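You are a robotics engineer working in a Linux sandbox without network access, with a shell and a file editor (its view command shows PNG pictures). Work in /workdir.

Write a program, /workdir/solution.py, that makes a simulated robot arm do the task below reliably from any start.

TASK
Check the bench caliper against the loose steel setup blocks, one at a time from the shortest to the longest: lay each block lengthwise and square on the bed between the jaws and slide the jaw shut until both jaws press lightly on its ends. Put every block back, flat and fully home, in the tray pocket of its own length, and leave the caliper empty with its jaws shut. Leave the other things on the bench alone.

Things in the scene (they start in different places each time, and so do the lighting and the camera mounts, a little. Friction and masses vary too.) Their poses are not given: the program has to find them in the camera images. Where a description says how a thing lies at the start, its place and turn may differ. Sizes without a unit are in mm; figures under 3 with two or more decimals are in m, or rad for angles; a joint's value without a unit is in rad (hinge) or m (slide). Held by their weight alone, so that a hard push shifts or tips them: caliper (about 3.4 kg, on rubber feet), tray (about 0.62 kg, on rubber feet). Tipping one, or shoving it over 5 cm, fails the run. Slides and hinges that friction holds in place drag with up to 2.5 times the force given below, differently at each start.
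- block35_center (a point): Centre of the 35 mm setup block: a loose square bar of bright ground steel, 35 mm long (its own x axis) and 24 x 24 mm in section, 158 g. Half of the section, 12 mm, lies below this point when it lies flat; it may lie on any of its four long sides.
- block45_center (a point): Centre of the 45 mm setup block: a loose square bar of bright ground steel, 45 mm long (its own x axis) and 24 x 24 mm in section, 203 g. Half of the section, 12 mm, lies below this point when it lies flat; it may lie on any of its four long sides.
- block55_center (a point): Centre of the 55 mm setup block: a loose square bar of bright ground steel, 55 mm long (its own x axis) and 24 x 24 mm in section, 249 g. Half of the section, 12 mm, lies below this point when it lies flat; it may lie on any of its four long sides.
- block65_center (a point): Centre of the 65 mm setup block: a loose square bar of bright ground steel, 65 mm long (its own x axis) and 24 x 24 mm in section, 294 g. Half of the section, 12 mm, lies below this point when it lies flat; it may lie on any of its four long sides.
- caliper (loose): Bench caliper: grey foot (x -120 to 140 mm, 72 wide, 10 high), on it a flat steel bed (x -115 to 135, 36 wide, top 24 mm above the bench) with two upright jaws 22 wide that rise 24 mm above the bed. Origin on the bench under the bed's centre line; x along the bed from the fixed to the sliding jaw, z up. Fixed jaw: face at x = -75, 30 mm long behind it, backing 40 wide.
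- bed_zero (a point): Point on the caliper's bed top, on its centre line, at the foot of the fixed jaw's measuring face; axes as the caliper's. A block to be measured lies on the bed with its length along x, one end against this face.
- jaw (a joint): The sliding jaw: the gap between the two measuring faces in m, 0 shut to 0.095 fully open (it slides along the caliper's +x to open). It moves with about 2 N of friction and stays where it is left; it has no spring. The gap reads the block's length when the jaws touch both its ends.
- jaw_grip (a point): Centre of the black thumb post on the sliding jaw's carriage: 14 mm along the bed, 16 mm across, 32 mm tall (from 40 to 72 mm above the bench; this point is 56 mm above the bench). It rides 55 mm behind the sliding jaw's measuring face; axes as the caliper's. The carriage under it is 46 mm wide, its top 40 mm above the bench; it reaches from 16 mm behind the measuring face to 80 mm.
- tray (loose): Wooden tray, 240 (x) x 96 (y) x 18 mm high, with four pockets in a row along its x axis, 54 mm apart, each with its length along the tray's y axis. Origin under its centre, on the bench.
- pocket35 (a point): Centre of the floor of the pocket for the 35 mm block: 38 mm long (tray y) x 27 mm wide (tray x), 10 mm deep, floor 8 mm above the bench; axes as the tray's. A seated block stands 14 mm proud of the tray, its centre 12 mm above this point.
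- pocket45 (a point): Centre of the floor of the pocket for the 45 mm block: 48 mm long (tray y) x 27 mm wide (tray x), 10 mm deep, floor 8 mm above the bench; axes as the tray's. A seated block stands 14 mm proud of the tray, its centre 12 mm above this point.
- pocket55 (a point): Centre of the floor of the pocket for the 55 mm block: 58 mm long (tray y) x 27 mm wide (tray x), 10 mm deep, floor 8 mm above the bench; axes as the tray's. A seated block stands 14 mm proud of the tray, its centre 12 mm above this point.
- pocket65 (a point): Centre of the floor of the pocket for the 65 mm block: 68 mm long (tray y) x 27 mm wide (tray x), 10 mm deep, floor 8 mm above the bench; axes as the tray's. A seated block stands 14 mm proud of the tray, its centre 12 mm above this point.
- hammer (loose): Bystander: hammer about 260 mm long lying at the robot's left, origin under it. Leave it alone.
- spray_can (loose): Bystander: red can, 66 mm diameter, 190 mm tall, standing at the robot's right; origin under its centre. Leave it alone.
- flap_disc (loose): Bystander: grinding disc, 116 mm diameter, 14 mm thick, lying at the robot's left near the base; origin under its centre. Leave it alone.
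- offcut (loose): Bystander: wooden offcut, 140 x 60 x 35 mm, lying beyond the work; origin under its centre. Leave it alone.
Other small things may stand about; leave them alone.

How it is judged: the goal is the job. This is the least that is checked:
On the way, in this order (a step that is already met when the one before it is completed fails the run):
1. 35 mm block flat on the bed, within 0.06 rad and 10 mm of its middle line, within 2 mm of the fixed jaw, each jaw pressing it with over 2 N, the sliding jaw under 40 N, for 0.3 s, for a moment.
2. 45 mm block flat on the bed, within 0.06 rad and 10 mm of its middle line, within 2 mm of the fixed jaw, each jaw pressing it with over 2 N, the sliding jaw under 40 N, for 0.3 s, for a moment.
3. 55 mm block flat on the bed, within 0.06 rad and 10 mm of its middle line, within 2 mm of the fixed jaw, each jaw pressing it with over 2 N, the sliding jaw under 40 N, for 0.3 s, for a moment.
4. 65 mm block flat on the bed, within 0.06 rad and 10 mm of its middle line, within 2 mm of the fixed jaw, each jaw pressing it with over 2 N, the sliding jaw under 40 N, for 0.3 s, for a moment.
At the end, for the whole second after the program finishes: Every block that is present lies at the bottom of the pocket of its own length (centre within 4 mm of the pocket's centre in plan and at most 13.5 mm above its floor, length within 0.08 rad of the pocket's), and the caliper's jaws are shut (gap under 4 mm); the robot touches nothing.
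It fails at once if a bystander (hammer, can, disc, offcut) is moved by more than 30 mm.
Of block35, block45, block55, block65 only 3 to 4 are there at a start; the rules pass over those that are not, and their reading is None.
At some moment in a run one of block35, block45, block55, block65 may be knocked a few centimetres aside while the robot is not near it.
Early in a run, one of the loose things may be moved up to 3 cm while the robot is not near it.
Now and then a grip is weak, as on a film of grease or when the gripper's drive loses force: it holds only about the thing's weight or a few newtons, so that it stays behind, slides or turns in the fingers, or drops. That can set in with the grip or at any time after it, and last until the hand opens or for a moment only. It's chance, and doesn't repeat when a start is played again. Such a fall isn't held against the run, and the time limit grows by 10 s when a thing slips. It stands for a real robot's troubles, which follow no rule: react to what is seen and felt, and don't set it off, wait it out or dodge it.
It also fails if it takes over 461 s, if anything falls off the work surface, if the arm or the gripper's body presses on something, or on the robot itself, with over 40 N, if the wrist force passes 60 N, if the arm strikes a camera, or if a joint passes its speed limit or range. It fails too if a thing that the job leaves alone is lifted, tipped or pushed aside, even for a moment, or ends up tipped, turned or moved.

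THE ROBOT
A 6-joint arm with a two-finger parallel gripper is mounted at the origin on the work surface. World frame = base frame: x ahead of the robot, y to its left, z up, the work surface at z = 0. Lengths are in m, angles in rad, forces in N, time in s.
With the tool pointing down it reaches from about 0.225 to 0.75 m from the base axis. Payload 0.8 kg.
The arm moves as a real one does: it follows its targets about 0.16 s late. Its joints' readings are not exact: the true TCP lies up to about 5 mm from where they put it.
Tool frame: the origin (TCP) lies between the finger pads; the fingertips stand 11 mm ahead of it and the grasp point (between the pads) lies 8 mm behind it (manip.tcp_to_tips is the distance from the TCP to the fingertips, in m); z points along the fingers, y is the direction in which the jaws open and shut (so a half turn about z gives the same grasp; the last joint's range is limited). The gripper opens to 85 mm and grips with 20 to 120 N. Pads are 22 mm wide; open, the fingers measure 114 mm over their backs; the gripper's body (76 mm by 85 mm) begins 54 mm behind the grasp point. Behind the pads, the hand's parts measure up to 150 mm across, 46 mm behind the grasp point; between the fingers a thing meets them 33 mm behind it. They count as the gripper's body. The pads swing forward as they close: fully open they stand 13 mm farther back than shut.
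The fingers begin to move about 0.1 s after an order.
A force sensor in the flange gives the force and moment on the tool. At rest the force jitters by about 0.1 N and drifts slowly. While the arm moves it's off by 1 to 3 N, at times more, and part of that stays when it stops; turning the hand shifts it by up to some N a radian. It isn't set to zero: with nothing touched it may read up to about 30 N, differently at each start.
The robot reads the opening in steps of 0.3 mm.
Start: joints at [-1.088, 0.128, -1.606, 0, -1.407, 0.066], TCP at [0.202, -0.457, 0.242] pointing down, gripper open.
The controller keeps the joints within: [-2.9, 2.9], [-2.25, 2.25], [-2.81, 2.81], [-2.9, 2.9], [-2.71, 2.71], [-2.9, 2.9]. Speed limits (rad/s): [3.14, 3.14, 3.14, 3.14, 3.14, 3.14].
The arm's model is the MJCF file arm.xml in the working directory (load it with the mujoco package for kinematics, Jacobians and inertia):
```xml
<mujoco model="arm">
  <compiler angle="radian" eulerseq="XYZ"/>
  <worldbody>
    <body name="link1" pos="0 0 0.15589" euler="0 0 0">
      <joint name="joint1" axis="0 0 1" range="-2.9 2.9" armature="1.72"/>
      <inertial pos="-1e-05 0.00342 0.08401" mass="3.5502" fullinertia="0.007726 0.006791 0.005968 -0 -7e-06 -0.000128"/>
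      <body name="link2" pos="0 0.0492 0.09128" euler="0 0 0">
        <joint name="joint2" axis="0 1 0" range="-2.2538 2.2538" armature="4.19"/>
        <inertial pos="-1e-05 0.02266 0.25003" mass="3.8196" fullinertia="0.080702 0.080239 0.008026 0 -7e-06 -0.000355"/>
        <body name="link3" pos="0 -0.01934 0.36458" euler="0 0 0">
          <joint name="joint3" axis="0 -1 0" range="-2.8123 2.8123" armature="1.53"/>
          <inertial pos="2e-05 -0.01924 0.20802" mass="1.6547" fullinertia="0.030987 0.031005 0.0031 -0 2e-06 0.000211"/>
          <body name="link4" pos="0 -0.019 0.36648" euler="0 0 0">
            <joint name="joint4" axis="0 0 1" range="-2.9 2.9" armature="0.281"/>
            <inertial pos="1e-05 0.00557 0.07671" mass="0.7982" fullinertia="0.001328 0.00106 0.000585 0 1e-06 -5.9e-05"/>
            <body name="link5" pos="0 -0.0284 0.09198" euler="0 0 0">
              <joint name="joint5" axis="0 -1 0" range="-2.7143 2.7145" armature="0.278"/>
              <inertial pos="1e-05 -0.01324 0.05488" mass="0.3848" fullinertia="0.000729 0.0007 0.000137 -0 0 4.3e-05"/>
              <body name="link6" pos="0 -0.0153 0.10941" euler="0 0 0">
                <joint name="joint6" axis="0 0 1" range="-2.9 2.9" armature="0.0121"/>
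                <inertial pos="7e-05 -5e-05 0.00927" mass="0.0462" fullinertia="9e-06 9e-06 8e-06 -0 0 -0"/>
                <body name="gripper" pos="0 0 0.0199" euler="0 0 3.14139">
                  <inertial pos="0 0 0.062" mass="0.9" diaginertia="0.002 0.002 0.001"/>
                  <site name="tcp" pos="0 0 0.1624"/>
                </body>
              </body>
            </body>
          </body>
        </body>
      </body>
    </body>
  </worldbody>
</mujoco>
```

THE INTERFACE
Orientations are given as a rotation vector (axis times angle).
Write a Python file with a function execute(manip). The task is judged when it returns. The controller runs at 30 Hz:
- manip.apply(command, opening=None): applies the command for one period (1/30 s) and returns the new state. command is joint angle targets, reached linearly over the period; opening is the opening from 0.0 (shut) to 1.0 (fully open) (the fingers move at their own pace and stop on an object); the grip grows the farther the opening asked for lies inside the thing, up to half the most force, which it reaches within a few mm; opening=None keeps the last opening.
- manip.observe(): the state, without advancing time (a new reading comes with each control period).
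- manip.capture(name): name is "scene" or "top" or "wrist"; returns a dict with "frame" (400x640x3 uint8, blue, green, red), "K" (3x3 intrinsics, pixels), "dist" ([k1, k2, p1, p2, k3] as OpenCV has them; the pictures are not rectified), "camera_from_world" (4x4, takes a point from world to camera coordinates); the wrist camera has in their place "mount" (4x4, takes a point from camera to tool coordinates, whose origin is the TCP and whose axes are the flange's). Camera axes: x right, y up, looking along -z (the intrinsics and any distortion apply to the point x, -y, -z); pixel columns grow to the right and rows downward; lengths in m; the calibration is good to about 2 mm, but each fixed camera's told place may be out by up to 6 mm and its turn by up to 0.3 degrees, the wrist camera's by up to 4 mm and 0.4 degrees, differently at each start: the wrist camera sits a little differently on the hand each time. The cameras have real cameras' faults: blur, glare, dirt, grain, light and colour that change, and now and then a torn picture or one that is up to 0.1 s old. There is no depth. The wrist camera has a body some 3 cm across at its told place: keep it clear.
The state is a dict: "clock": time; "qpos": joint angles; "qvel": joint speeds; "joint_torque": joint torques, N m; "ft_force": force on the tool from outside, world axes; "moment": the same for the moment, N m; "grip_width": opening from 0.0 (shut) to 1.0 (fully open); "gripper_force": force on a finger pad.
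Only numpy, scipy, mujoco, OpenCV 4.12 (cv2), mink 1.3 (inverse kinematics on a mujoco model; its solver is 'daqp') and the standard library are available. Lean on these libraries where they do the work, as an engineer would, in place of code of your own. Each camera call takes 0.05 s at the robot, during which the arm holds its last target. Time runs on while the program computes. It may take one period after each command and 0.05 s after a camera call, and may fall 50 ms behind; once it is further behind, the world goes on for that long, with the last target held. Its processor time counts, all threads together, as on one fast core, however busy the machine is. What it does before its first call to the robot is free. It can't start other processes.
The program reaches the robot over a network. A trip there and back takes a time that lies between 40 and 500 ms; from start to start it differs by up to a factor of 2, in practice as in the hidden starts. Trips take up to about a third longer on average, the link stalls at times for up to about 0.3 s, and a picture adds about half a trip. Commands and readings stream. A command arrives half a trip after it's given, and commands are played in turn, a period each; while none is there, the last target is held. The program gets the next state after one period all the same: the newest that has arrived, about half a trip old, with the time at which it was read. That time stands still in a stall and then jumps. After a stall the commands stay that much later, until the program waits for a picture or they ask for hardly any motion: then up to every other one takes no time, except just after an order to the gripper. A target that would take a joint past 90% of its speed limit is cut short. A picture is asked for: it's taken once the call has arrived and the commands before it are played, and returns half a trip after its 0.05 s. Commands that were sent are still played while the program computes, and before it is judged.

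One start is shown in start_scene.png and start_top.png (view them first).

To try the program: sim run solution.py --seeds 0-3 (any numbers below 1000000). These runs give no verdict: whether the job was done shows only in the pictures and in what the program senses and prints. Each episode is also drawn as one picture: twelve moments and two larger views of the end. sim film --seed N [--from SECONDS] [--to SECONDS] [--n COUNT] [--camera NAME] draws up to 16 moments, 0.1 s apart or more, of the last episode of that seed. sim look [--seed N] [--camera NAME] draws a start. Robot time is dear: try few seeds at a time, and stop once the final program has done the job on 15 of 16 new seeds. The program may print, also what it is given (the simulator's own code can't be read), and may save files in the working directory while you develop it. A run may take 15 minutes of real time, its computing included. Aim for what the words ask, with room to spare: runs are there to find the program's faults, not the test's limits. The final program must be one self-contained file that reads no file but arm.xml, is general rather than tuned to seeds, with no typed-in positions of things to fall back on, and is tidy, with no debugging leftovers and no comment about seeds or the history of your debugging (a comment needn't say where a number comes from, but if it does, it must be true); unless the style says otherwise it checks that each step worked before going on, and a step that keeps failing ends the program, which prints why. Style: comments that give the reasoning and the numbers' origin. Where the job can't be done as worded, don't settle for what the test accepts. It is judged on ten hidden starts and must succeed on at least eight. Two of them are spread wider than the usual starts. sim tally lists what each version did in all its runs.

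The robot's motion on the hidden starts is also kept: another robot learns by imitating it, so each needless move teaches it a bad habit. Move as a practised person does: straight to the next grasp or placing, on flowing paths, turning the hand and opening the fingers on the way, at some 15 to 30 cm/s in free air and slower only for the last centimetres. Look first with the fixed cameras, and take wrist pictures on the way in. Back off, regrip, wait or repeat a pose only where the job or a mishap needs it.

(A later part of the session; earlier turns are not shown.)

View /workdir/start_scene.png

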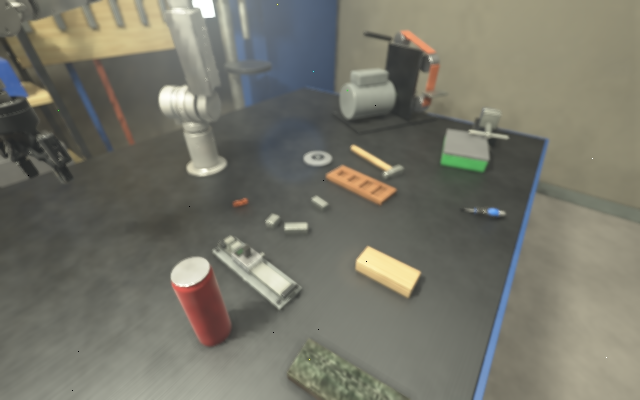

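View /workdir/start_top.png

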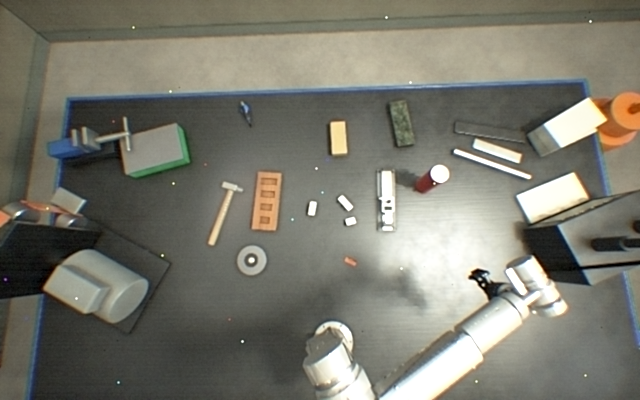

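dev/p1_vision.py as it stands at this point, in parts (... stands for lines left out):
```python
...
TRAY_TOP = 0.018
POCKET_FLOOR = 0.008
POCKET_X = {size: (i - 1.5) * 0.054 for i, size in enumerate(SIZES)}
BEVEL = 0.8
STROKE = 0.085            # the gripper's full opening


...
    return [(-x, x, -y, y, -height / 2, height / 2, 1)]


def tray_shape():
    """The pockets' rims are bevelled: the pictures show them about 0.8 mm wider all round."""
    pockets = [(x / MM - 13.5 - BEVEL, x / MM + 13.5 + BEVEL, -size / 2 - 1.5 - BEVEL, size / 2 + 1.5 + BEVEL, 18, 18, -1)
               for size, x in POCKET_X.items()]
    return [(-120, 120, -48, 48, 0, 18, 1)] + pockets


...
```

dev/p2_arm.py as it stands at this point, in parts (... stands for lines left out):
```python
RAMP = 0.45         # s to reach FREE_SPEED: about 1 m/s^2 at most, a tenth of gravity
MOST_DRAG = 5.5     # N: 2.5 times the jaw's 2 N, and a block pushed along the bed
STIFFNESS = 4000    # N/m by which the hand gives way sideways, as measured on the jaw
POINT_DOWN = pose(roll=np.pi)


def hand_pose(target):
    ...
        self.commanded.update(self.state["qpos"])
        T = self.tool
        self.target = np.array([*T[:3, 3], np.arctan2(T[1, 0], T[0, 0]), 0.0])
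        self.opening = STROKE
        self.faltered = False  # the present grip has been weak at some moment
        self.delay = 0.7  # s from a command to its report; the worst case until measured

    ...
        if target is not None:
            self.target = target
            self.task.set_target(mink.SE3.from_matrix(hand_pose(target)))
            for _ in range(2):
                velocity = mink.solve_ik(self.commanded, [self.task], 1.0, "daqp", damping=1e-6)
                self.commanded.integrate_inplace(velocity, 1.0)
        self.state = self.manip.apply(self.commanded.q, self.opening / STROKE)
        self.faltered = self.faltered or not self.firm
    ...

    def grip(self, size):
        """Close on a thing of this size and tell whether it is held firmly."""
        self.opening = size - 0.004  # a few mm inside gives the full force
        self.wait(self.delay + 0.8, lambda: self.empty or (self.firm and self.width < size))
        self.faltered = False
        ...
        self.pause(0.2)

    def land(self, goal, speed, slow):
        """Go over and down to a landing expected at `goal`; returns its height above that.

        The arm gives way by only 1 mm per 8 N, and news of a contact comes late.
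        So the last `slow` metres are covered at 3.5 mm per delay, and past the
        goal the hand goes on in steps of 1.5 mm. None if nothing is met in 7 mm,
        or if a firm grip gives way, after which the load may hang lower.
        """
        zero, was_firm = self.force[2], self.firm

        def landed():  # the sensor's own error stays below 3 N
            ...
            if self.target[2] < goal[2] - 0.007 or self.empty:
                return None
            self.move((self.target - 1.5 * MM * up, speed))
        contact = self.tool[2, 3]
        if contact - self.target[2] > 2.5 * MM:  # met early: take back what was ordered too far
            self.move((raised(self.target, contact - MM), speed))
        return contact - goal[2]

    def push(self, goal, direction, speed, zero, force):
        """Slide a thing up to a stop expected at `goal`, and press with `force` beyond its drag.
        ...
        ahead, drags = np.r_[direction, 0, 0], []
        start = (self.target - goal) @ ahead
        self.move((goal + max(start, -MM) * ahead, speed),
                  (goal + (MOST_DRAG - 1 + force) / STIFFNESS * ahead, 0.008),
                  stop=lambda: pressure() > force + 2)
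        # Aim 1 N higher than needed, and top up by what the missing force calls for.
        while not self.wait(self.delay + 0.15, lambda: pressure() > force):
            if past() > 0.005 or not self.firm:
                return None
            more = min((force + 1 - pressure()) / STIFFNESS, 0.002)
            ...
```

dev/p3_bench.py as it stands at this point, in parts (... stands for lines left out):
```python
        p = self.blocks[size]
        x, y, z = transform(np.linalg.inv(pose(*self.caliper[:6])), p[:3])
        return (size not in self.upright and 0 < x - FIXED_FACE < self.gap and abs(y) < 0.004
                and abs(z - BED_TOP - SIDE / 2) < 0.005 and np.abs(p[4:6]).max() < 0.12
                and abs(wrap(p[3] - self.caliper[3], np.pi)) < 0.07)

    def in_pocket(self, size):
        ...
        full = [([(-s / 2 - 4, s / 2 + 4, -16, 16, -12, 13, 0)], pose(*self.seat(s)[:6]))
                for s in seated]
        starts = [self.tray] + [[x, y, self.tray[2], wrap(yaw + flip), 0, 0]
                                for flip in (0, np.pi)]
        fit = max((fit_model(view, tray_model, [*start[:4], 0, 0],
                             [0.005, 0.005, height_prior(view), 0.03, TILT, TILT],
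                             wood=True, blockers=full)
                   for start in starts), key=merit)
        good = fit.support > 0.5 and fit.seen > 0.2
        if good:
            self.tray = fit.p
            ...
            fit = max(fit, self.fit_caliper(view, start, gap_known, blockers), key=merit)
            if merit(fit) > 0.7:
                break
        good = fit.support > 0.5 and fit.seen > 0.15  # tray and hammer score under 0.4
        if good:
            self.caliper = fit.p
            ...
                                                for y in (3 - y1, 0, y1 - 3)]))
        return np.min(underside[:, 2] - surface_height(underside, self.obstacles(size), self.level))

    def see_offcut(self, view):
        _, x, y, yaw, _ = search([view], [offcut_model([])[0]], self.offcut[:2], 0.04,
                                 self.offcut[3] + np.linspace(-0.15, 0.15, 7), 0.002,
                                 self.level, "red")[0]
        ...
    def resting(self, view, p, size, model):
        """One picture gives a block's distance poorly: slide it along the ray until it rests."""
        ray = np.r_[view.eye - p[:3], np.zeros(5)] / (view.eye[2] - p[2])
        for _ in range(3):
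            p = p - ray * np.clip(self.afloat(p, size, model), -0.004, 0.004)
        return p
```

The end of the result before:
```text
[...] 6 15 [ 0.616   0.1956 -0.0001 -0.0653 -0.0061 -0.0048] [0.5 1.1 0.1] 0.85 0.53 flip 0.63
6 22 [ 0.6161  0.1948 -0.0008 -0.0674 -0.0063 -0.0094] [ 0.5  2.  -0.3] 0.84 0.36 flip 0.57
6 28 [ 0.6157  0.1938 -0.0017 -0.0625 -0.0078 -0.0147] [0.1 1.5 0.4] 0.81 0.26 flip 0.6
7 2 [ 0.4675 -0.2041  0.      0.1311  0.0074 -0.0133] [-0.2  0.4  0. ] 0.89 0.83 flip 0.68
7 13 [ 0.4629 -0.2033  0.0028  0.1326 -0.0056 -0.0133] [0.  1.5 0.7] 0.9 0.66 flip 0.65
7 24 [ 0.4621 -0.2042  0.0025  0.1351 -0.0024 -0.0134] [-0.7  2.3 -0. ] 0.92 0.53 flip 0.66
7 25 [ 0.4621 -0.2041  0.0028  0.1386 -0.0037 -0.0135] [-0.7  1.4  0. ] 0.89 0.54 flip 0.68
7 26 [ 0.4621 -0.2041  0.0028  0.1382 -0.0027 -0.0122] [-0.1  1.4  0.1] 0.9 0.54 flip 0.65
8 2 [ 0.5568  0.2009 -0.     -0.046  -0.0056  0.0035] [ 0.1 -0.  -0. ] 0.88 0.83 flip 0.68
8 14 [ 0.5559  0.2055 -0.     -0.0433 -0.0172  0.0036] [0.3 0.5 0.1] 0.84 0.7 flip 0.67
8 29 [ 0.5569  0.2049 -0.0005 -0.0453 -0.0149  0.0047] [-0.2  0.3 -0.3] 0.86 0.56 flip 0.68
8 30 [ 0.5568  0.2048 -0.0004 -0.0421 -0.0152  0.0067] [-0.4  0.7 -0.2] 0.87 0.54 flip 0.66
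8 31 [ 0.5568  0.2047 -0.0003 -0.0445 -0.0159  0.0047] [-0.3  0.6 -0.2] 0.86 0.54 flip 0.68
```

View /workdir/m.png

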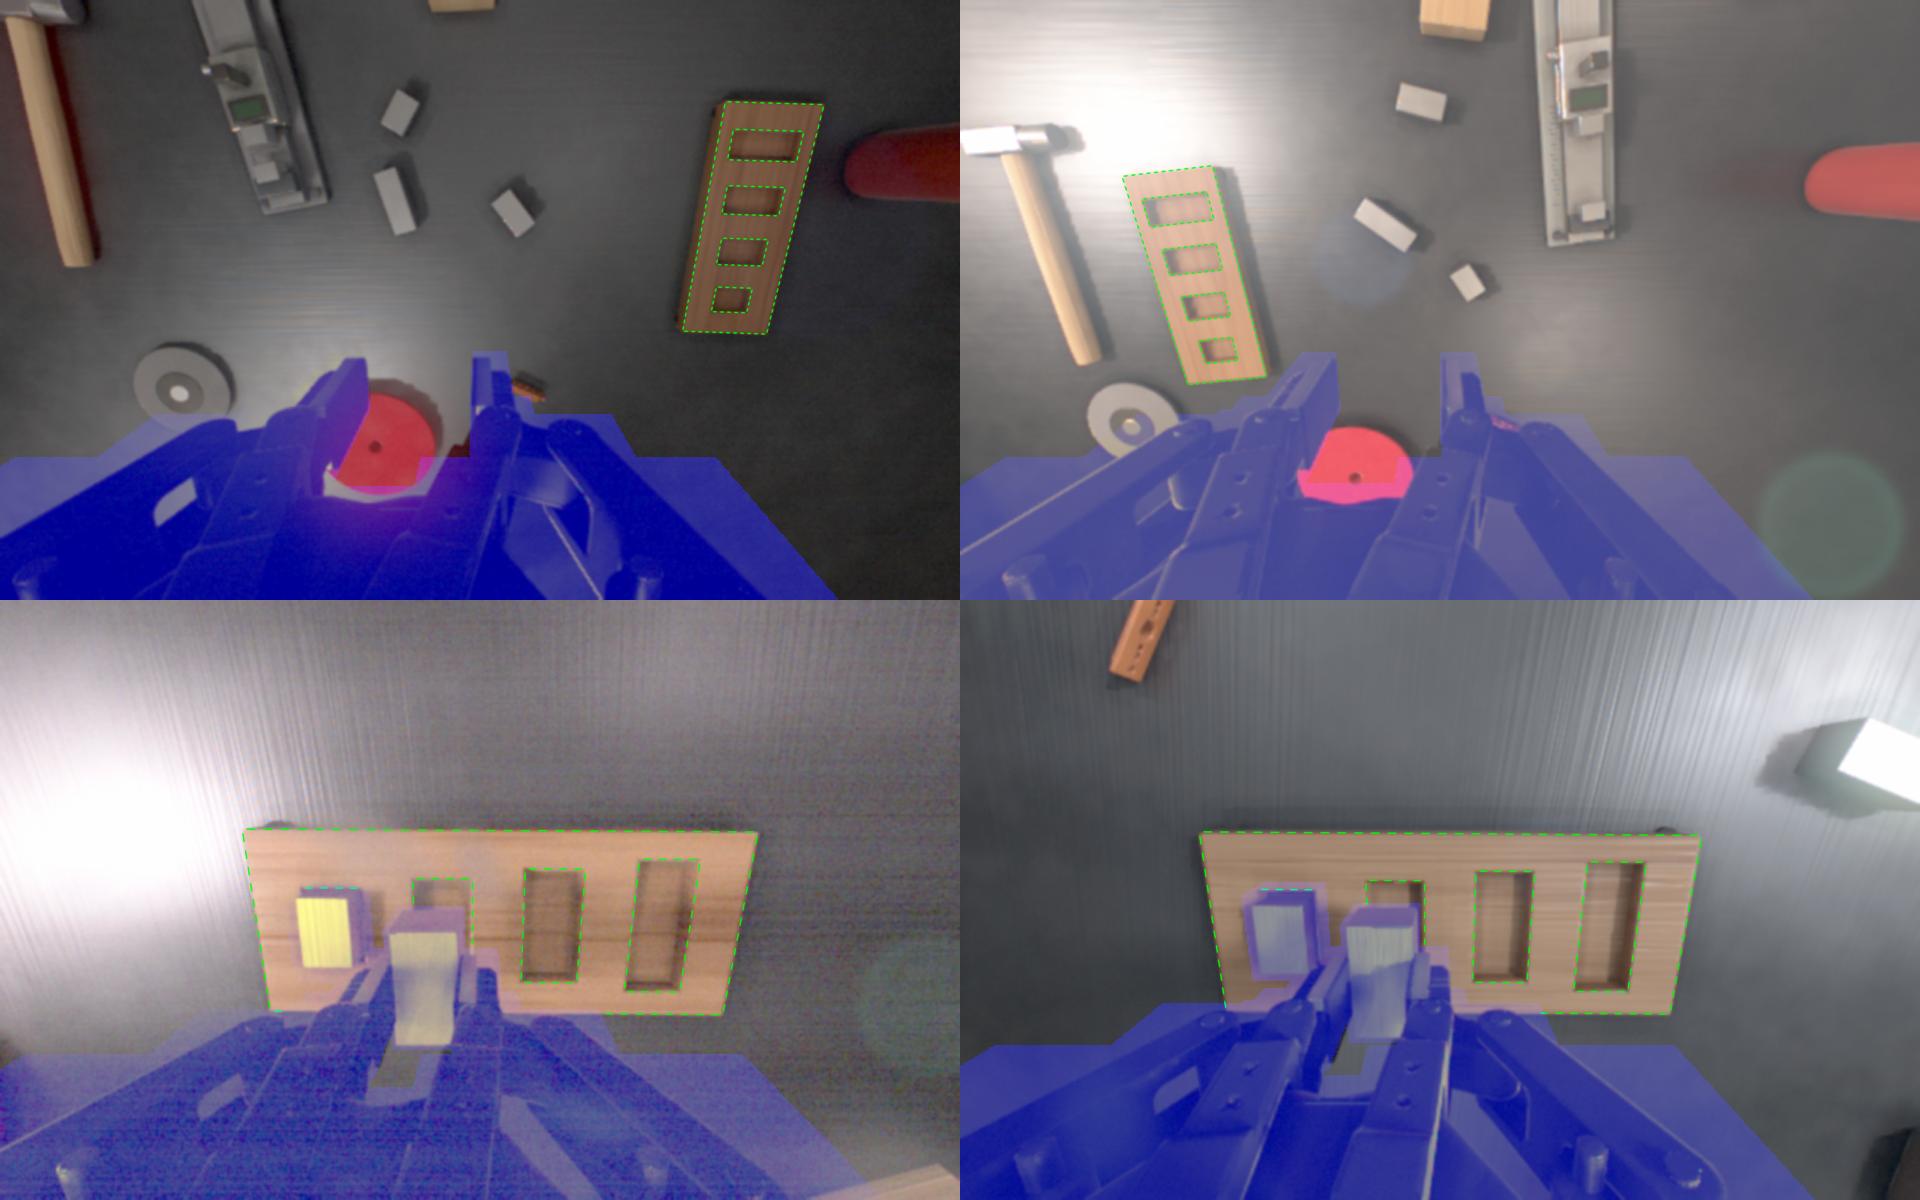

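```bash
cd /workdir/dev; python - <<'E'
from ed import F
f=F('p1_vision.py')
f.rep("BEVEL = 0.8\n","")
f.between("def tray_shape","    return [(-120, 120",'''def tray_shape():
    """The pockets' rims are bevelled: the pictures show them 0.7 mm wider all round."""
    pockets = [(x / MM - 14.2, x / MM + 14.2, -size / 2 - 2.2, size / 2 + 2.2, 18, 18, -1)
               for size, x in POCKET_X.items()]
''')
f=F('p2_arm.py')
f.rep("        self.opening = STROKE\n","        self.opening = self.entry = STROKE  # ordered now, and before the last grip\n")
f.rep("        self.opening = size - 0.004  # a few","        self.entry, self.opening = self.opening, size - 0.004  # a few")
f.rep('''        """Go over and down to a landing expected at `goal`; returns its height above that.
''','''        """Go over and down to a landing expected at `goal`.
''')
f.rep('''steps of 1.5 mm. None if nothing is met in 7 mm,
        or if a firm grip gives way, after which the load may hang lower.
''','''steps of 1.5 mm. Returns a Landing, or None if
        nothing is met in 7 mm or a firm grip gives way, so that the load may hang lower.
''')
f.rep("zero, was_firm = self.force[2], self.firm",'free, zero, was_firm = self.state, self.force[2], self.firm')
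f.rep('''        contact = self.tool[2, 3]
''','''        contact = self.tool[2, 3]
        # Moment = lever x force, with the lever's height known, gives the point of contact.
        f, m = (np.subtract(self.state[key], free[key]) for key in ("ft_force", "moment"))
        where = np.array([-m[1] - LEVER * f[0], m[0] - LEVER * f[1]]) / f[2]
''')
f.rep("        return contact - goal[2]\n","        return Landing(contact - goal[2], where)\n")
f.rep("POINT_DOWN = pose(roll=np.pi)\n",'''LEVER = 0.187       # m from the sensor in the flange to a held block's underside
POINT_DOWN = pose(roll=np.pi)

# high: by how much the landing came early; where: the contact's x, y from the hand's axis.
Landing = namedtuple("Landing", "high where")
''')
f.rep("(MOST_DRAG - 1 + force)","(MOST_DRAG + force + 1)")
f.rep('''        while not self.wait(self.delay + 0.15, lambda: pressure() > force):
''','''        # If the stop itself gives way, 70 % has to do.
        while not self.wait(self.delay + 0.15,
                            lambda: pressure() > force * (0.7 if past() > 0.0025 else 1)):
''')
f=F('p3_bench.py')
f.rep("for flip in (0, np.pi)]\n        fit","for flip in ([0] if seated else [0, np.pi])]\n        fit")
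f.rep("fit.support > 0.5 and fit.seen > 0.2","fit.support > 0.5 and fit.seen > 0.15")
f.rep("self.offcut[:2], 0.04,","self.offcut[:2], 0.05,")
f.rep('''    def see_offcut(self, view):
''','''    def see_surroundings(self, view, place, seated):
        """Update whatever stands close enough to `place` to be in the fingers' way."""
        caliper, tray, offcut = (clearance([[*place[:2], self.level]], [thing])
                                 for thing in self.furniture())
        if caliper < 0.03:
            self.see_caliper(view, gap_known=False)
        if tray < 0.07:
            self.see_tray(view, seated)
        if offcut < 0.12:
            self.see_offcut(view)

    def see_offcut(self, view):
''')
f=F('p4_job.py')
f.rep("PRESS = 3.7          # N beyond the drag: over the 2 asked for, yet the caliper slid at 14 in all","PRESS = 4.5          # N beyond the drag: twice what is asked; the caliper slides at about 14 in all")
f.rep("HOVER = 0.080        # TCP height for the last look at bench or tray\n","HOVER = 0.080        # TCP height for the last look at a block on the bench\nTRAY_HOVER = 0.096   # and at the tray, whose near edge then shows above the fingers' links\n")
f.rep('''                self.clear_spots = [p.copy() for p in bench.blocks.values()]
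''','''                self.clear_spots = [(a[:3] + b[:3]) / 2 for a in bench.blocks.values()
                                    for b in bench.blocks.values()]
''')
f.rep("# where the blocks lay at first: free of bystanders","# where the blocks lay at first, and between: free of bystanders")
f.rep('''            # Taken at 45 degrees and put down at 45 the other way, it ends up lying.
''','''            # Taken leaning 55 degrees back and put down leaning 35 forward, it ends up
            # lying; the uneven split keeps the camera 7 cm above the bench.
''')
f.rep("OPEN, -np.pi / 4)","OPEN, np.radians(-55))")
f.rep("and abs(p[4]) < 0.1\n","and np.abs(p[4:6]).max() < 0.1\n")
f.rep("yaw, pitch = arm.target[3], -arm.target[4]","yaw, pitch = arm.target[3], arm.target[4] + np.pi / 2 * (size in bench.upright)")
f.rep("min(room, size * MM / 2 + 0.012) - 0.02 *","min(room, 0.058) - 0.02 *")
f.rep("        def appeal(spot):\n","        def appeal(spot):  # the open fingers reach at most 55 mm from the block's centre\n")
f.between("    def find_again","    def pick(",'''    def find_again(self, size, wide=False):
        """Find a block after a mishap: from right above its last known place, then wider."""
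        bench = self.bench
        near, yaw = bench.blocks[size][:2].copy(), self.hand_yaw(bench.blocks[size], bench.blocks[size][3])

        def spot_it(place, radius):
            view = self.look()
            bench.see_surroundings(view, place, self.seated)
            return bench.find_fallen(view, size, place, radius)

        # The fingers hide what is behind them, so the wider looks are taken from farther back.
        looks = ((0, 0, CARRY, 0.08), (0.055, 0.02, 0.17, 0.15), (0.08, -0.03, SURVEY, 0.28))
        for back, aside, height, radius in looks[wide:]:
            above = near - pose(yaw=yaw)[:2, :2] @ [back, aside]
            above *= np.clip(np.hypot(*above), 0.27, 0.78 - 0.3 * height) / np.hypot(*above)  # in reach
            self.travel(np.r_[above, bench.level + height, yaw, 0])
            if spot_it(near, radius):
                if height == CARRY and np.hypot(*(bench.blocks[size][:2] - above)) < 0.03:
                    return
                self.hover_over(size)
                if spot_it(bench.blocks[size][:2], 0.04):
                    return
            bench.blocks[size][:2] = near
            if size in bench.doubtful and len(bench.blocks) > 3 and height > CARRY:
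                print(f"There is no {size} mm block after all.")
                del bench.blocks[size]
                return
        raise Mishap("the block is nowhere to be seen")

    def approach(self, size):
        """Come in above a block and see exactly where it lies; it may have been knocked aside."""
        self.hover_over(size)
        view = self.look()
        self.bench.see_surroundings(view, self.bench.blocks[size], self.seated)
        if not self.bench.see_block(view, size, 0.07):
            print(f"{size} mm block: not where it was.")
            self.find_again(size, wide=True)

''')
f.rep('''                self.approach(size)
''','''                self.approach(size)
                if size not in bench.blocks:
                    return
''')
f.between("    def lower(","    def let_go",'''    def lower(self, size, goal, slow):
        """Set the carried block down at `goal`; returns the Landing, or None."""
        landing = self.arm.land(goal, NEAR_SPEED, slow)
        if not self.still_holding(size):
            raise Mishap("the block slipped out of the fingers")
        print("land", landing and (np.r_[landing] * 1000).round(1), round(self.arm.delay, 2))  # DBG
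        return landing

    def insert(self, size, goal, slow):
        """Lower the block into its place; if it meets an edge, step away from that edge."""
        arm = self.arm
        for _ in range(3):
            landing = self.lower(size, goal, slow)
            if landing is None:
                return False
            if landing.high < 0.006:  # a pocket's rim is at 10 mm, a jaw's top at 24
                return True
            print(f"{size} mm block: met an edge {landing.high / MM:.0f} mm above its place.")
            arm.move((raised(arm.target, goal[2] + landing.high + 0.003), NEAR_SPEED))
            arm.wait(arm.delay + 0.1)
            # Less than the 1.5 mm of play, so that the opposite rim is not met in turn.
            goal = goal - np.r_[1.3 * MM * landing.where / np.linalg.norm(landing.where), 0, 0, 0]
            slow = max(slow, landing.high + 0.003)
        return False

''')
f.rep("        arm.opening = max(OPEN, arm.width + 0.012 if arm.firm else arm.opening)\n","        arm.opening = max(arm.opening, arm.entry)  # no wider than there was room for\n")
f.between("            high = self.lower(size, goal(), slow +","        self.set_aside(size)\n        raise Mishap(trouble)",'''            if self.insert(size, goal(), slow + 0.008 * slipped):
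                self.let_go(size)
                arm.opening = OPEN
                return
            trouble = "the block did not get down into its place"
            arm.move((raised(arm.target, self.bench.level + hover), NEAR_SPEED))
''')
f.rep("        for _ in range(3):\n            view = self.look()\n            slipped","        for _ in range(2):\n            view = self.look()\n            slipped")
f.rep("self.deliver(size, goal, HOVER,","self.deliver(size, goal, TRAY_HOVER,")
f.rep('''            self.see_gap()
            post =''','''            arm.opening = OPEN
            self.see_gap()
            post =''')
f.rep('''        self.lost.add(size)
        pressure = self.close_jaw(size * MM)
''','''        try:
            pressure = self.close_jaw(size * MM)
        except Mishap:
            if not arm.faltered:  # the grip was sound, so the block may be to blame
                self.lost.add(size)
            raise
''')
f.rep("        self.open_jaw(following * MM + ROOM)\n        self.lost.discard(size)\n","        self.open_jaw(following * MM + ROOM)\n")
f.rep("pressure() < PRESS - 0.8","pressure() < 0.65 * PRESS")
# mark debug prints
import re
for n in ('p2_arm.py','p3_bench.py','p4_job.py'):
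    f=F(n); f.t=re.sub(r'(?m)^( *(print\("(press|pockets|fallen|held|gap|seat|retry|survey)|self\.places =|self\.evidence =).*)$',r'\1  # DBG',f.t); f.save()
E
cat > inject2.py <<'E'


# dev only: stand the first two blocks on end, aim 2.5 mm off at pockets, weaken the post grip
_pg=Job.plan_grasp; _pick=Job.pick; _done=set(); _ins=Job.insert; _push=Arm.push; _oj=Job.open_jaw
def pick(self,size):
    if len(_done)<2 and size not in _done:
        _done.add(size); arm,b=self.arm,self.bench; p=b.blocks[size]; yaw=self.hand_yaw(p,p[3])
        def tg(z,pitch): return np.r_[transform(pose(p[0],p[1],b.level+z,yaw,pitch),[0,0,.007]),yaw,pitch]
        a=np.radians(35); arm.move((tg(.07,a),.2),(tg(.015,a),.1)); arm.grip(SIDE)
        arm.move((tg(.07,a),.2),(tg(.07,a-np.pi/2),.2)); arm.wait(.7); arm.land(tg(size*MM/2,a-np.pi/2),.1,.008); arm.release(OPEN); arm.move((tg(.1,a-np.pi/2),.2))
        self.lost.add(size); raise Mishap('INJECT upright')
    return _pick(self,size)
Job.pick=pick
_k=[0,0,0]
def insert(self,size,goal,slow):
    if size in self.measured:
        _k[0]+=1; a=_k[0]*np.pi/2; goal=goal+.0027*np.r_[np.cos(a),np.sin(a),0,0,0]; print('INJECT offset',np.cos(a).round(),np.sin(a).round())
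    return _ins(self,size,goal,slow)
Job.insert=insert
def push(self,*a):
    _k[1]+=1
    if _k[1]==2: print('INJECT weak push'); self.opening=.0165
    return _push(self,*a)
Arm.push=push
def oj(self,g):
    _k[2]+=1
    if _k[2]==3: print('INJECT weak open'); self.arm.opening=.0165
    return _oj(self,g)
Job.open_jaw=oj
E
cat >> build.sh <<'E'
cat dev/sol.py dev/inject2.py dev/rec.py > dev/odd.py
E
cd ..; sh dev/build.sh;  dev/go.sh dev/odd.py 7 | grep -v -E "\] (held|pockets)" | cut -c1-170;  dev/go.sh dev/run.py 9,11,12 | cut -c1-220
```

```text
seed 7: ran (210.08 s, 3.57 s of it while the program computed)
  peaks (forces smoothed over 0.04 s; joint_speed as a share of its limit): {'wrist_N': 25.38, 'joint_speed': 0.87}
  printed:
    [5.2 #2] survey [ 0.4753  0.2696  0.     -0.0978  0.0031  0.0033  0.0477] [ 0.4674 -0.2041  0.      0.1305  0.0079 -0.0153] [0.0004 0.0008 0.0002] set() [1.9214 1.830
    [15.4 #3] 35 mm block: INJECT upright.
    [17.8 #4] fallen 0.8518673763401252 [ 0.606   0.1026  0.0175  0.5289  0.     -0.      0.035   0.    ] upright_model
    [30.7 #4] land [ -4.7 -96.5 -52.8] 0.5
    [30.7 #4] 35 mm block: the block lay awkwardly and was moved into the open.
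    [33.2 #5] fallen 0.9841949099765224 [ 0.6003  0.0989  0.012   0.5379  0.     -0.      0.035   0.    ] block_model
    [39.2 #6] land [ 0.7  7.3 -5. ] 0.5
    [43.9 #7] press 0.0013686642827513246 0.005080228680244796 [4.8 4.1 5.3 3.8 4.3 4.5 5. ] 4.686697172603565
    [47.0 #8] gap [ 0.4741  0.2729  0.0008 -0.1008 -0.0042  0.0021  0.0575] -0.5
    [50.9 #9] INJECT offset 0.0 1.0
    [52.9 #9] land [  9.2 -21.6  34.4] 0.53
    [52.9 #9] 35 mm block: met an edge 9 mm above its place.
    [55.4 #9] land [ 9.5  4.2 12.2] 0.53
    [55.4 #9] 35 mm block: met an edge 9 mm above its place.
    [59.1 #9] land [-0.1  5.  -9.6] 0.53
    [59.9 #10] seat [-0.0002  0.0011 -0.0003 -3.1497]
    [71.8 #11] 45 mm block: INJECT upright.
    [74.3 #12] fallen 0.8748607910864813 [ 0.3989 -0.0935  0.0241 -0.2752 -0.      0.      0.045   0.    ] upright_model
    [79.3 #12] 45 mm block: the grip on the block did not take.
    [82.1 #13] fallen 0.8616744568948826 [ 0.4155 -0.1031  0.0248 -0.0572  0.     -0.      0.045   0.    ] upright_model
    [95.7 #13] land [ -5.7 -62.2  24.3] 0.53
    [95.7 #13] 45 mm block: the block lay awkwardly and was moved into the open.
    [98.3 #14] fallen 0.9859178484652256 [ 0.4421 -0.0802  0.015  -0.0425  0.     -0.      0.045   0.    ] block_model
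    [104.8 #15] land [ 0.3  5.9 -2.5] 0.5
    [107.3 #16] INJECT weak push
    [108.7 #16] 45 mm block: the jaw did not stop where it should.
    [113.5 #17] press 0.00011243636229751594 0.003092002538007376 [5.6 3.9 3.7 5.4 5.  5.3] 4.553838905370741
    [116.5 #18] gap [ 0.4744  0.2729  0.0008 -0.0991 -0.0018  0.0027  0.0664] -1.6
    [120.4 #19] INJECT offset -1.0 0.0
    [123.5 #19] land [-0.1 -3.7  3.5] 0.52
    [124.3 #20] seat [-0.0026  0.0005 -0.0003 -3.1539]
    [133.6 #22] land [ 0.6  0.4 -3.9] 0.51
    [137.1 #23] press -0.0005058438975175465 0.0027500000000000276 [5.2 4.9 4.7 4.5 4.3 4.5] 4.626029396006594
    [137.5 #23] INJECT weak open
    [140.3 #24] gap [ 0.477   0.2732  0.0008 -0.0998 -0.0048  0.0031  0.0594] -18.6
    [140.3 #24] 55 mm block: the thumb post slipped in the fingers.
    [142.4 #25] fallen 0.8050682046653893 [ 0.4279  0.2773  0.0399 -0.0916  0.0612 -0.0617  0.055   0.    ] block_model
    [147.1 #26] INJECT offset -0.0 -1.0
    [148.8 #26] land [ 11.8  -5.7 -14.7] 0.5
    [148.8 #26] 55 mm block: met an edge 12 mm above its place.
    [151.3 #26] land [ 11.5   8.1 -14.2] 0.5
    [151.3 #26] 55 mm block: met an edge 11 mm above its place.
    [153.9 #26] land [ 11.2 -22.9 -18.4] 0.5
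    [153.9 #26] 55 mm block: met an edge 11 mm above its place.
    [156.3 #27] INJECT offset 1.0 -0.0
    [158.0 #27] land [11.8  0.4 -3.5] 0.5
    [158.0 #27] 55 mm block: met an edge 12 mm above its place.
    [160.4 #27] land [11.8 12.3 -2.8] 0.5
    [160.4 #27] 55 mm block: met an edge 12 mm above its place.
    [164.3 #27] land [  2.   20.7 -13.6] 0.5
    [165.2 #28] seat [-0.0005  0.0013 -0.0003 -3.1542]
    [171.5 #30] gap [ 0.475   0.2707  0.0025 -0.096   0.0142  0.0029  0.0789] 0.9
    [179.7 #32] land [  0.   35.9 -17.4] 0.49
    [185.2 #33] press 0.0022141318469078345 0.005717237064301735 [5.3 4.9 3.9 4.3 5.4 5.3 4.9 4.8] 4.729230945795362
    [188.2 #34] gap [ 0.4742  0.2733  0.0009 -0.098  -0.0013  0.0025  0.0777] -0.3
    [192.0 #35] INJECT offset 0.0 1.0
    [194.2 #35] land [  8.2 -16.7  36.9] 0.51
    [194.2 #35] 65 mm block: met an edge 8 mm above its place.
    [197.6 #35] land [ -0.3   3.4 -19.6] 0.51
    [198.4 #36] seat [-0.0006  0.0023 -0.0005 -3.1476]
    [206.2 #37] press 0.0006982491618574419 0.0048978250382273195 [5.9 5.7 5.3 4.6 5.  6.  5.5 4.4 5.2 5.6 4.7 4.6 4.8 5.3 4.9 5.2 4.9 4.9 5.4 4.6 4.7] 4.673701078327937
    [208.0 #38] gap [ 0.4738  0.2726  0.0014 -0.098  -0.0012  0.0034  0.0004]
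    [208.5 #39] Checked and put away: [35, 45, 55, 65] mm. The caliper is shut.
    REC 3402792
seed 7 drawn, picture: /workdir/pics/film_18_7.png
1 run

seed 9: ran (125.28 s, 1.58 s of it while the program computed)
  peaks (forces smoothed over 0.04 s; joint_speed as a share of its limit): {'wrist_N': 12.27, 'joint_speed': 0.58}
  printed:
    [5.6 #2] survey [ 0.5703  0.2904  0.      0.1161 -0.0056  0.0011  0.0833] [ 0.5975 -0.2082  0.      0.1644 -0.0004 -0.0196] [-0.0008 -0.0021  0.0013] set() [1.5301 1.5081 1.4775 1.464  0.4816 0.3334] [35, 45, 55, 65]
    [12.1 #4] held [-0.001   0.0002 -0.007   0.     -0.0024 -0.     -0.0009] [-0.0007  0.0002  0.    ] 0.78 
    [14.0 #4] land [ -0.2  -1.  -26.3] 0.56
    [19.6 #5] press 0.0007074669121139814 0.0035327021576776587 [4.3 4.2 4.1 4.7 4.1 4.3 3.9 4.5 4.  3.5 2.9 3.7 4.1] 4.53518215703804
    [20.0 #5] held at 4.474553550016552
    [22.8 #6] gap [ 0.5674  0.2928  0.0003  0.1157 -0.0159 -0.0031  0.0579] -0.1
    [27.9 #7] held [-0.0003 -0.0001 -0.0177  0.001   0.0045  0.     -0.001 ] [ 0.0001 -0.0001 -0.0057] 0.94 SUSPECT
    [32.4 #7] land [ 0.5 -3.2 -6.1] 0.58
    [33.3 #8] seat [-0.0006  0.001  -0.0004 -3.15  ]
    [40.8 #10] held [-0.0012  0.0002 -0.0071 -0.0014 -0.0007 -0.     -0.0017] [-0.0009  0.0002 -0.    ] 0.86 
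    [42.6 #10] land [ 0.7 21.   6.2] 0.59
    [47.5 #11] press 0.0004473630363197208 0.003196978541227289 [4.7 4.  5.  3.7 4.3 4.1] 4.599619931411889
    [47.8 #11] held at 5.356453601480162
    [50.6 #12] gap [ 0.567   0.2929  0.0004  0.1158 -0.0172 -0.0023  0.0679] -0.1
    [54.8 #13] held [ 0.0002 -0.0002 -0.0122  0.0013  0.0021  0.     -0.0008] [ 0.0008 -0.0002 -0.    ] 0.83 
    [58.2 #13] land [-0.1 -6.3 -3.8] 0.57
    [59.2 #14] seat [-0.0006  0.0001 -0.0004 -3.1473]
    [64.6 #15] 55 mm block: the block slipped out of the fingers.
    [66.7 #16] fallen 0.9816979054250886 [ 0.6018  0.004   0.0126 -0.2125  0.      0.      0.055   0.    ] block_model
    [71.4 #17] held [-0.0013  0.0001 -0.0071 -0.0015 -0.0045 -0.     -0.0015] [-0.0008  0.0001 -0.    ] 0.83 
    [73.2 #17] land [  0.4 -17.8   9.6] 0.57
    [77.1 #18] press 3.275939656837052e-05 0.00274999999999995 [4.6 4.2 3.9 3.5 4.2 4.3] 4.831809849153033
    [77.5 #18] held at 5.305567575543745
    [80.3 #19] gap [ 0.5669  0.2926  0.0004  0.1145 -0.0181 -0.0023  0.0784] 0.4
    [84.5 #20] held [ 0.0002 -0.0001 -0.0119  0.0012  0.0045 -0.     -0.0013] [ 0.0009 -0.0001 -0.    ] 0.86 
    [87.8 #20] land [  0.1 -19.7  22.1] 0.58
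    [88.8 #21] seat [-0.0002  0.0001 -0.0005 -0.0052]
    [96.5 #23] held [-0.0007 -0.0005 -0.0071 -0.0042  0.0005  0.      0.0001] [-0.0009 -0.0005 -0.    ] 0.82 
    [98.4 #23] land [  0.2 -16.3 -33.6] 0.57
    [102.4 #24] press 0.00014932953298736048 0.0027499999999999756 [4.3 4.8 4.  4.3 5.  4.8] 4.626846184427986
    [102.7 #24] held at 5.594460542530724
    [105.4 #25] gap [ 0.567   0.2927  0.0006  0.1154 -0.0175 -0.0016  0.0778] -0.2
    [109.5 #26] held [-0.0001 -0.0001 -0.0117  0.0013  0.0051  0.     -0.0015] [ 0.0002 -0.0001 -0.    ] 0.85 
    [112.9 #26] land [  0.2  -7.6 -27.3] 0.59
    [113.8 #27] seat [-0.0002 -0.     -0.0005 -0.0085]
    [121.1 #28] press 0.0003536767846138449 0.0027499999999999656 [4.3 4.1 5.1 3.7 3.1 4.3 4.8 4.3 3.6 4.5 4.  5.2 3.8 3.9 4.1 3.6 3.9 3.4] 4.654451509818773
    [123.1 #29] gap [ 0.568   0.2925  0.0008  0.116  -0.009   0.0003  0.0006]
    [123.7 #30] pockets 0.4322609 0.09371297 [ 0.3267  0.1186  0.0471 -0.0089]
    [123.7 #30] Checked and put away: [35, 45, 55, 65] mm. The caliper is shut.
    REC 4670078
seed 11: ran (101.58 s, 1.28 s of it while the program computed)
  peaks (forces smoothed over 0.04 s; joint_speed as a share of its limit): {'wrist_N': 13.93, 'joint_speed': 0.66}
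  printed:
    [4.1 #2] survey [ 0.4459 -0.26    0.     -0.1831 -0.0098 -0.0109  0.0793] [ 0.5462  0.1678 -0.     -0.1394 -0.0025  0.0031] [ 0.0018 -0.0018  0.0005] set() [1.8285 1.7742 1.6175 1.273  0.1834 0.1719] [35, 45, 55, 65]
    [9.8 #4] held [-0.0003 -0.0001 -0.007  -0.0015 -0.0027 -0.     -0.0011] [ 0.0001 -0.0001 -0.    ] 0.96 
    [11.5 #4] land [ 0.1 -3.8 13.9] 0.44
    [15.4 #5] press -3.718647354327897e-05 0.0027499999999999964 [4.6 4.8 4.8 4.  4.2 3.9 3.7 4.5 3.9 4.  4.  3.8] 4.559792077200276
    [15.8 #5] held at 6.813248068510724
    [18.4 #6] gap [ 0.443  -0.2578 -0.0008 -0.1848 -0.0092 -0.0113  0.057 ] -1.0
    [21.9 #7] held [-0.0001 -0.0002 -0.0121 -0.0001  0.0024  0.     -0.0003] [ 0.0003 -0.0002 -0.    ] 0.91 
    [24.6 #7] land [-0.3 21.1 24.9] 0.45
    [25.4 #8] seat [-0.     -0.0005 -0.0002 -0.0006]
    [31.8 #10] held [-0.0012 -0.0001 -0.0071 -0.0012 -0.0024 -0.     -0.0013] [-0.0008 -0.0001 -0.    ] 0.96 
    [33.3 #10] land [ 0.7 27.7  8.1] 0.43
    [36.5 #11] press -0.0007605706549740436 0.0027499999999999808 [5.  4.3 4.  4.4 4.3] 4.9721973737388225
    [36.9 #11] held at 8.327348057334376
    [39.4 #12] gap [ 0.4428 -0.2579 -0.0008 -0.1847 -0.0115 -0.0106  0.0681] 0.1
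    [43.1 #13] held [ 0.0001 -0.0004 -0.0122 -0.0015  0.0034  0.     -0.0002] [ 0.0004 -0.0004 -0.    ] 0.89 
    [46.0 #13] land [-0.5  8.9 11.4] 0.45
    [46.8 #14] seat [-0.0001 -0.0008 -0.0002 -3.1371]
    [53.6 #16] held [ 0.     -0.0002 -0.0072 -0.0011 -0.0003 -0.     -0.0014] [ 0.0004 -0.0002 -0.    ] 0.91 
    [55.3 #16] land [  0.7 -17.6  -3.3] 0.43
    [58.6 #17] press -0.00037795854324192406 0.0027499999999999864 [4.3 4.1 4.5 5.1 5.3] 4.622617130294797
    [59.0 #17] held at 6.598591206889791
    [61.6 #18] gap [ 0.4425 -0.2578 -0.001  -0.1846 -0.0097 -0.0105  0.078 ] 0.0
    [65.3 #19] held [-0.0004 -0.0008 -0.0123 -0.0029  0.0006  0.      0.0003] [-0.0001 -0.0008 -0.    ] 0.9 
    [68.4 #19] land [ -0.6 -15.6 -12.9] 0.53
    [69.1 #20] seat [ 0.0002 -0.0013 -0.0002 -0.0002]
    [75.3 #22] held [-0.0007 -0.0006 -0.007  -0.0007 -0.0065  0.     -0.0004] [-0.0008 -0.0006 -0.    ] 0.91 
    [77.0 #22] land [ 0.5 29.1  1.2] 0.44
    [80.4 #23] press -0.0003037725406451816 0.0027499999999999756 [5.1 4.7 4.7 4.6 4.3] 4.606788613248651
    [80.7 #23] held at 5.952663000620185
    [83.2 #24] gap [ 0.4429 -0.258  -0.0007 -0.1832 -0.008  -0.0116  0.0769] -1.1
    [86.9 #25] held [-0.0005 -0.0008 -0.0122 -0.005   0.0025  0.      0.0004] [-0.0003 -0.0008 -0.    ] 0.91 
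    [89.7 #25] land [-0.7  2.8 19.7] 0.44
    [90.4 #26] seat [ 0.0003 -0.0011 -0.0004 -3.1435]
    [97.9 #27] press 0.0010152827535966486 0.005094340386703032 [5.  5.2 4.6 4.8 4.5 5.  5.1 4.8 4.8 5.1 4.1 4.6 4.3 4.6 4.3 3.8 4.  4.1 4.1 4.2 4.1] 4.621778372654088
    [99.7 #28] gap [ 0.4427 -0.2592 -0.0003 -0.1837 -0.0064 -0.0114  0.001 ]
    [100.1 #29] pockets 0.22878256 0.016059969 [0.2128 0.132  0.0814 0.0727]
    [100.1 #29] Checked and put away: [35, 45, 55, 65] mm. The caliper is shut.
    REC 5062460
seed 12: ran (111.37 s, 1.55 s of it while the program computed)
  peaks (forces smoothed over 0.04 s; joint_speed as a share of its limit): {'wrist_N': 12.75, 'joint_speed': 0.59}
  printed:
    [5.1 #2] survey [ 0.5996  0.2293  0.     -0.1223 -0.001   0.0036  0.0228] [ 0.6418 -0.0817  0.     -0.1516 -0.0074  0.0036] [-0.0024 -0.0002  0.0033] set() [1.8793 1.8508 1.8413 1.6555 0.2651 0.1419] [35, 45, 55, 65]
    [10.2 #4] gap [ 0.5967  0.2292 -0.0012 -0.1238 -0.0016  0.0042  0.0489] 0.9
    [15.6 #6] held [-0.     -0.0002 -0.007  -0.0004 -0.0032  0.     -0.001 ] [ 0.0002 -0.0002 -0.    ] 0.94 
    [16.4 #6] land None 0.48
    [17.6 #7] held [-0.     -0.0002 -0.0115  0.0002 -0.0179  0.     -0.0011] [ 0.      0.     -0.0045] 0.95 SUSPECT
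    [20.2 #7] land [  0.2 -36.9  -7.3] 0.48
    [24.6 #8] press 0.001194331714709008 0.0035988042858737077 [3.7 3.  3.7 3.6 3.6] 4.786057976642379
    [24.9 #8] held at 4.911646689153537
    [27.5 #9] gap [ 0.5967  0.2302 -0.0014 -0.126  -0.008   0.0041  0.0575] -0.5
    [30.7 #10] held [ 0.      0.0001 -0.012   0.0001 -0.0049 -0.     -0.0011] [ 0.0003  0.0001 -0.    ] 0.99 
    [33.4 #10] land [-0.1 -4.4 -1.2] 0.43
    [34.1 #11] seat [-0.0003  0.     -0.0004 -0.0096]
    [43.6 #13] held [-0.0104  0.     -0.0102 -0.0021 -0.0801 -0.     -0.0005] [ 0.      0.     -0.0039] 0.92 SUSPECT
    [46.1 #13] land [  0.4 -19.8  -1.9] 0.43
    [49.4 #14] press 5.812260881434479e-05 0.002749999999999943 [4.4 3.5 4.  4.4 4.6] 5.034446286029809
    [49.8 #14] held at 5.843086139874307
    [52.4 #15] gap [ 0.5965  0.2302 -0.0015 -0.127  -0.0121  0.0044  0.0677] -0.3
    [55.6 #16] held [ 0.0002  0.0003 -0.012   0.     -0.0013 -0.     -0.0013] [-0.      0.0003 -0.    ] 0.98 
    [58.3 #16] land [ -0.1  22.7 -19.5] 0.44
    [59.1 #17] seat [-0.0002  0.0001 -0.0005 -0.0053]
    [65.3 #19] held [-0.0007 -0.     -0.0071 -0.0018 -0.0026 -0.     -0.0013] [-0.0002 -0.     -0.    ] 0.93 
    [66.9 #19] land [ 0.6 16.7  1.9] 0.44
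    [70.4 #20] press -0.0002138114967079749 0.0027499999999999474 [4.7 3.9 4.9 4.9 3.8] 4.6378907130080735
    [70.8 #20] held at 5.669207619926126
    [73.4 #21] gap [ 0.5963  0.2303 -0.0019 -0.1278 -0.0133  0.004   0.0782] 0.2
    [76.8 #22] held [ 0.0005  0.0002 -0.0119 -0.0009 -0.0036 -0.     -0.0014] [-0.0001  0.0002 -0.    ] 0.98 
    [79.5 #22] land [-0.1  7.4 12.6] 0.44
    [80.3 #23] seat [-0.0001  0.     -0.0005 -0.0089]
    [86.3 #25] held [-0.0006 -0.     -0.0071 -0.0013 -0.0042 -0.     -0.0012] [-0.0001 -0.     -0.    ] 0.93 
    [87.9 #25] land [  0.3 -23.4  11. ] 0.43
    [91.4 #26] press -3.1979187680858295e-05 0.002749999999999949 [5.1 3.9 2.7 3.5 3.  3.5] 4.562222668225049
    [91.8 #26] held at 5.586314475929905
    [94.2 #27] gap [ 0.5962  0.2303 -0.0018 -0.1279 -0.0131  0.004   0.0784] 0.4
    [97.6 #28] held [ 0.      0.0003 -0.0122  0.0002 -0.0027 -0.     -0.0014] [-0.      0.0003 -0.    ] 0.98 
    [100.8 #28] land [ -0.6 -13.9  -9.3] 0.43
    [101.5 #29] seat [-0.0001  0.0003 -0.0006 -0.0053]
    [107.7 #30] press 6.632199190633064e-05 0.002750000000000014 [2.9 3.  4.  3.4 4.4 3.7 3.8 3.8 2.9 3.6 3.7 3.6 2.7 2.9 3.2 3.  3.1 2.7] 4.5475610691273065
    [109.4 #31] gap [ 0.598   0.2299 -0.     -0.124  -0.002   0.      0.0001]
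    [109.9 #32] pockets 0.44930995 0.08857843 [-0.0931 -0.1155 -0.1119 -0.0977]
    [109.9 #32] Checked and put away: [35, 45, 55, 65] mm. The caliper is shut.
    REC 2560843
seed 9 drawn, picture: /workdir/pics/film_21_9.png
seed 11 drawn, picture: /workdir/pics/film_21_11.png
seed 12 drawn, picture: /workdir/pics/film_21_12.png
3 run
```

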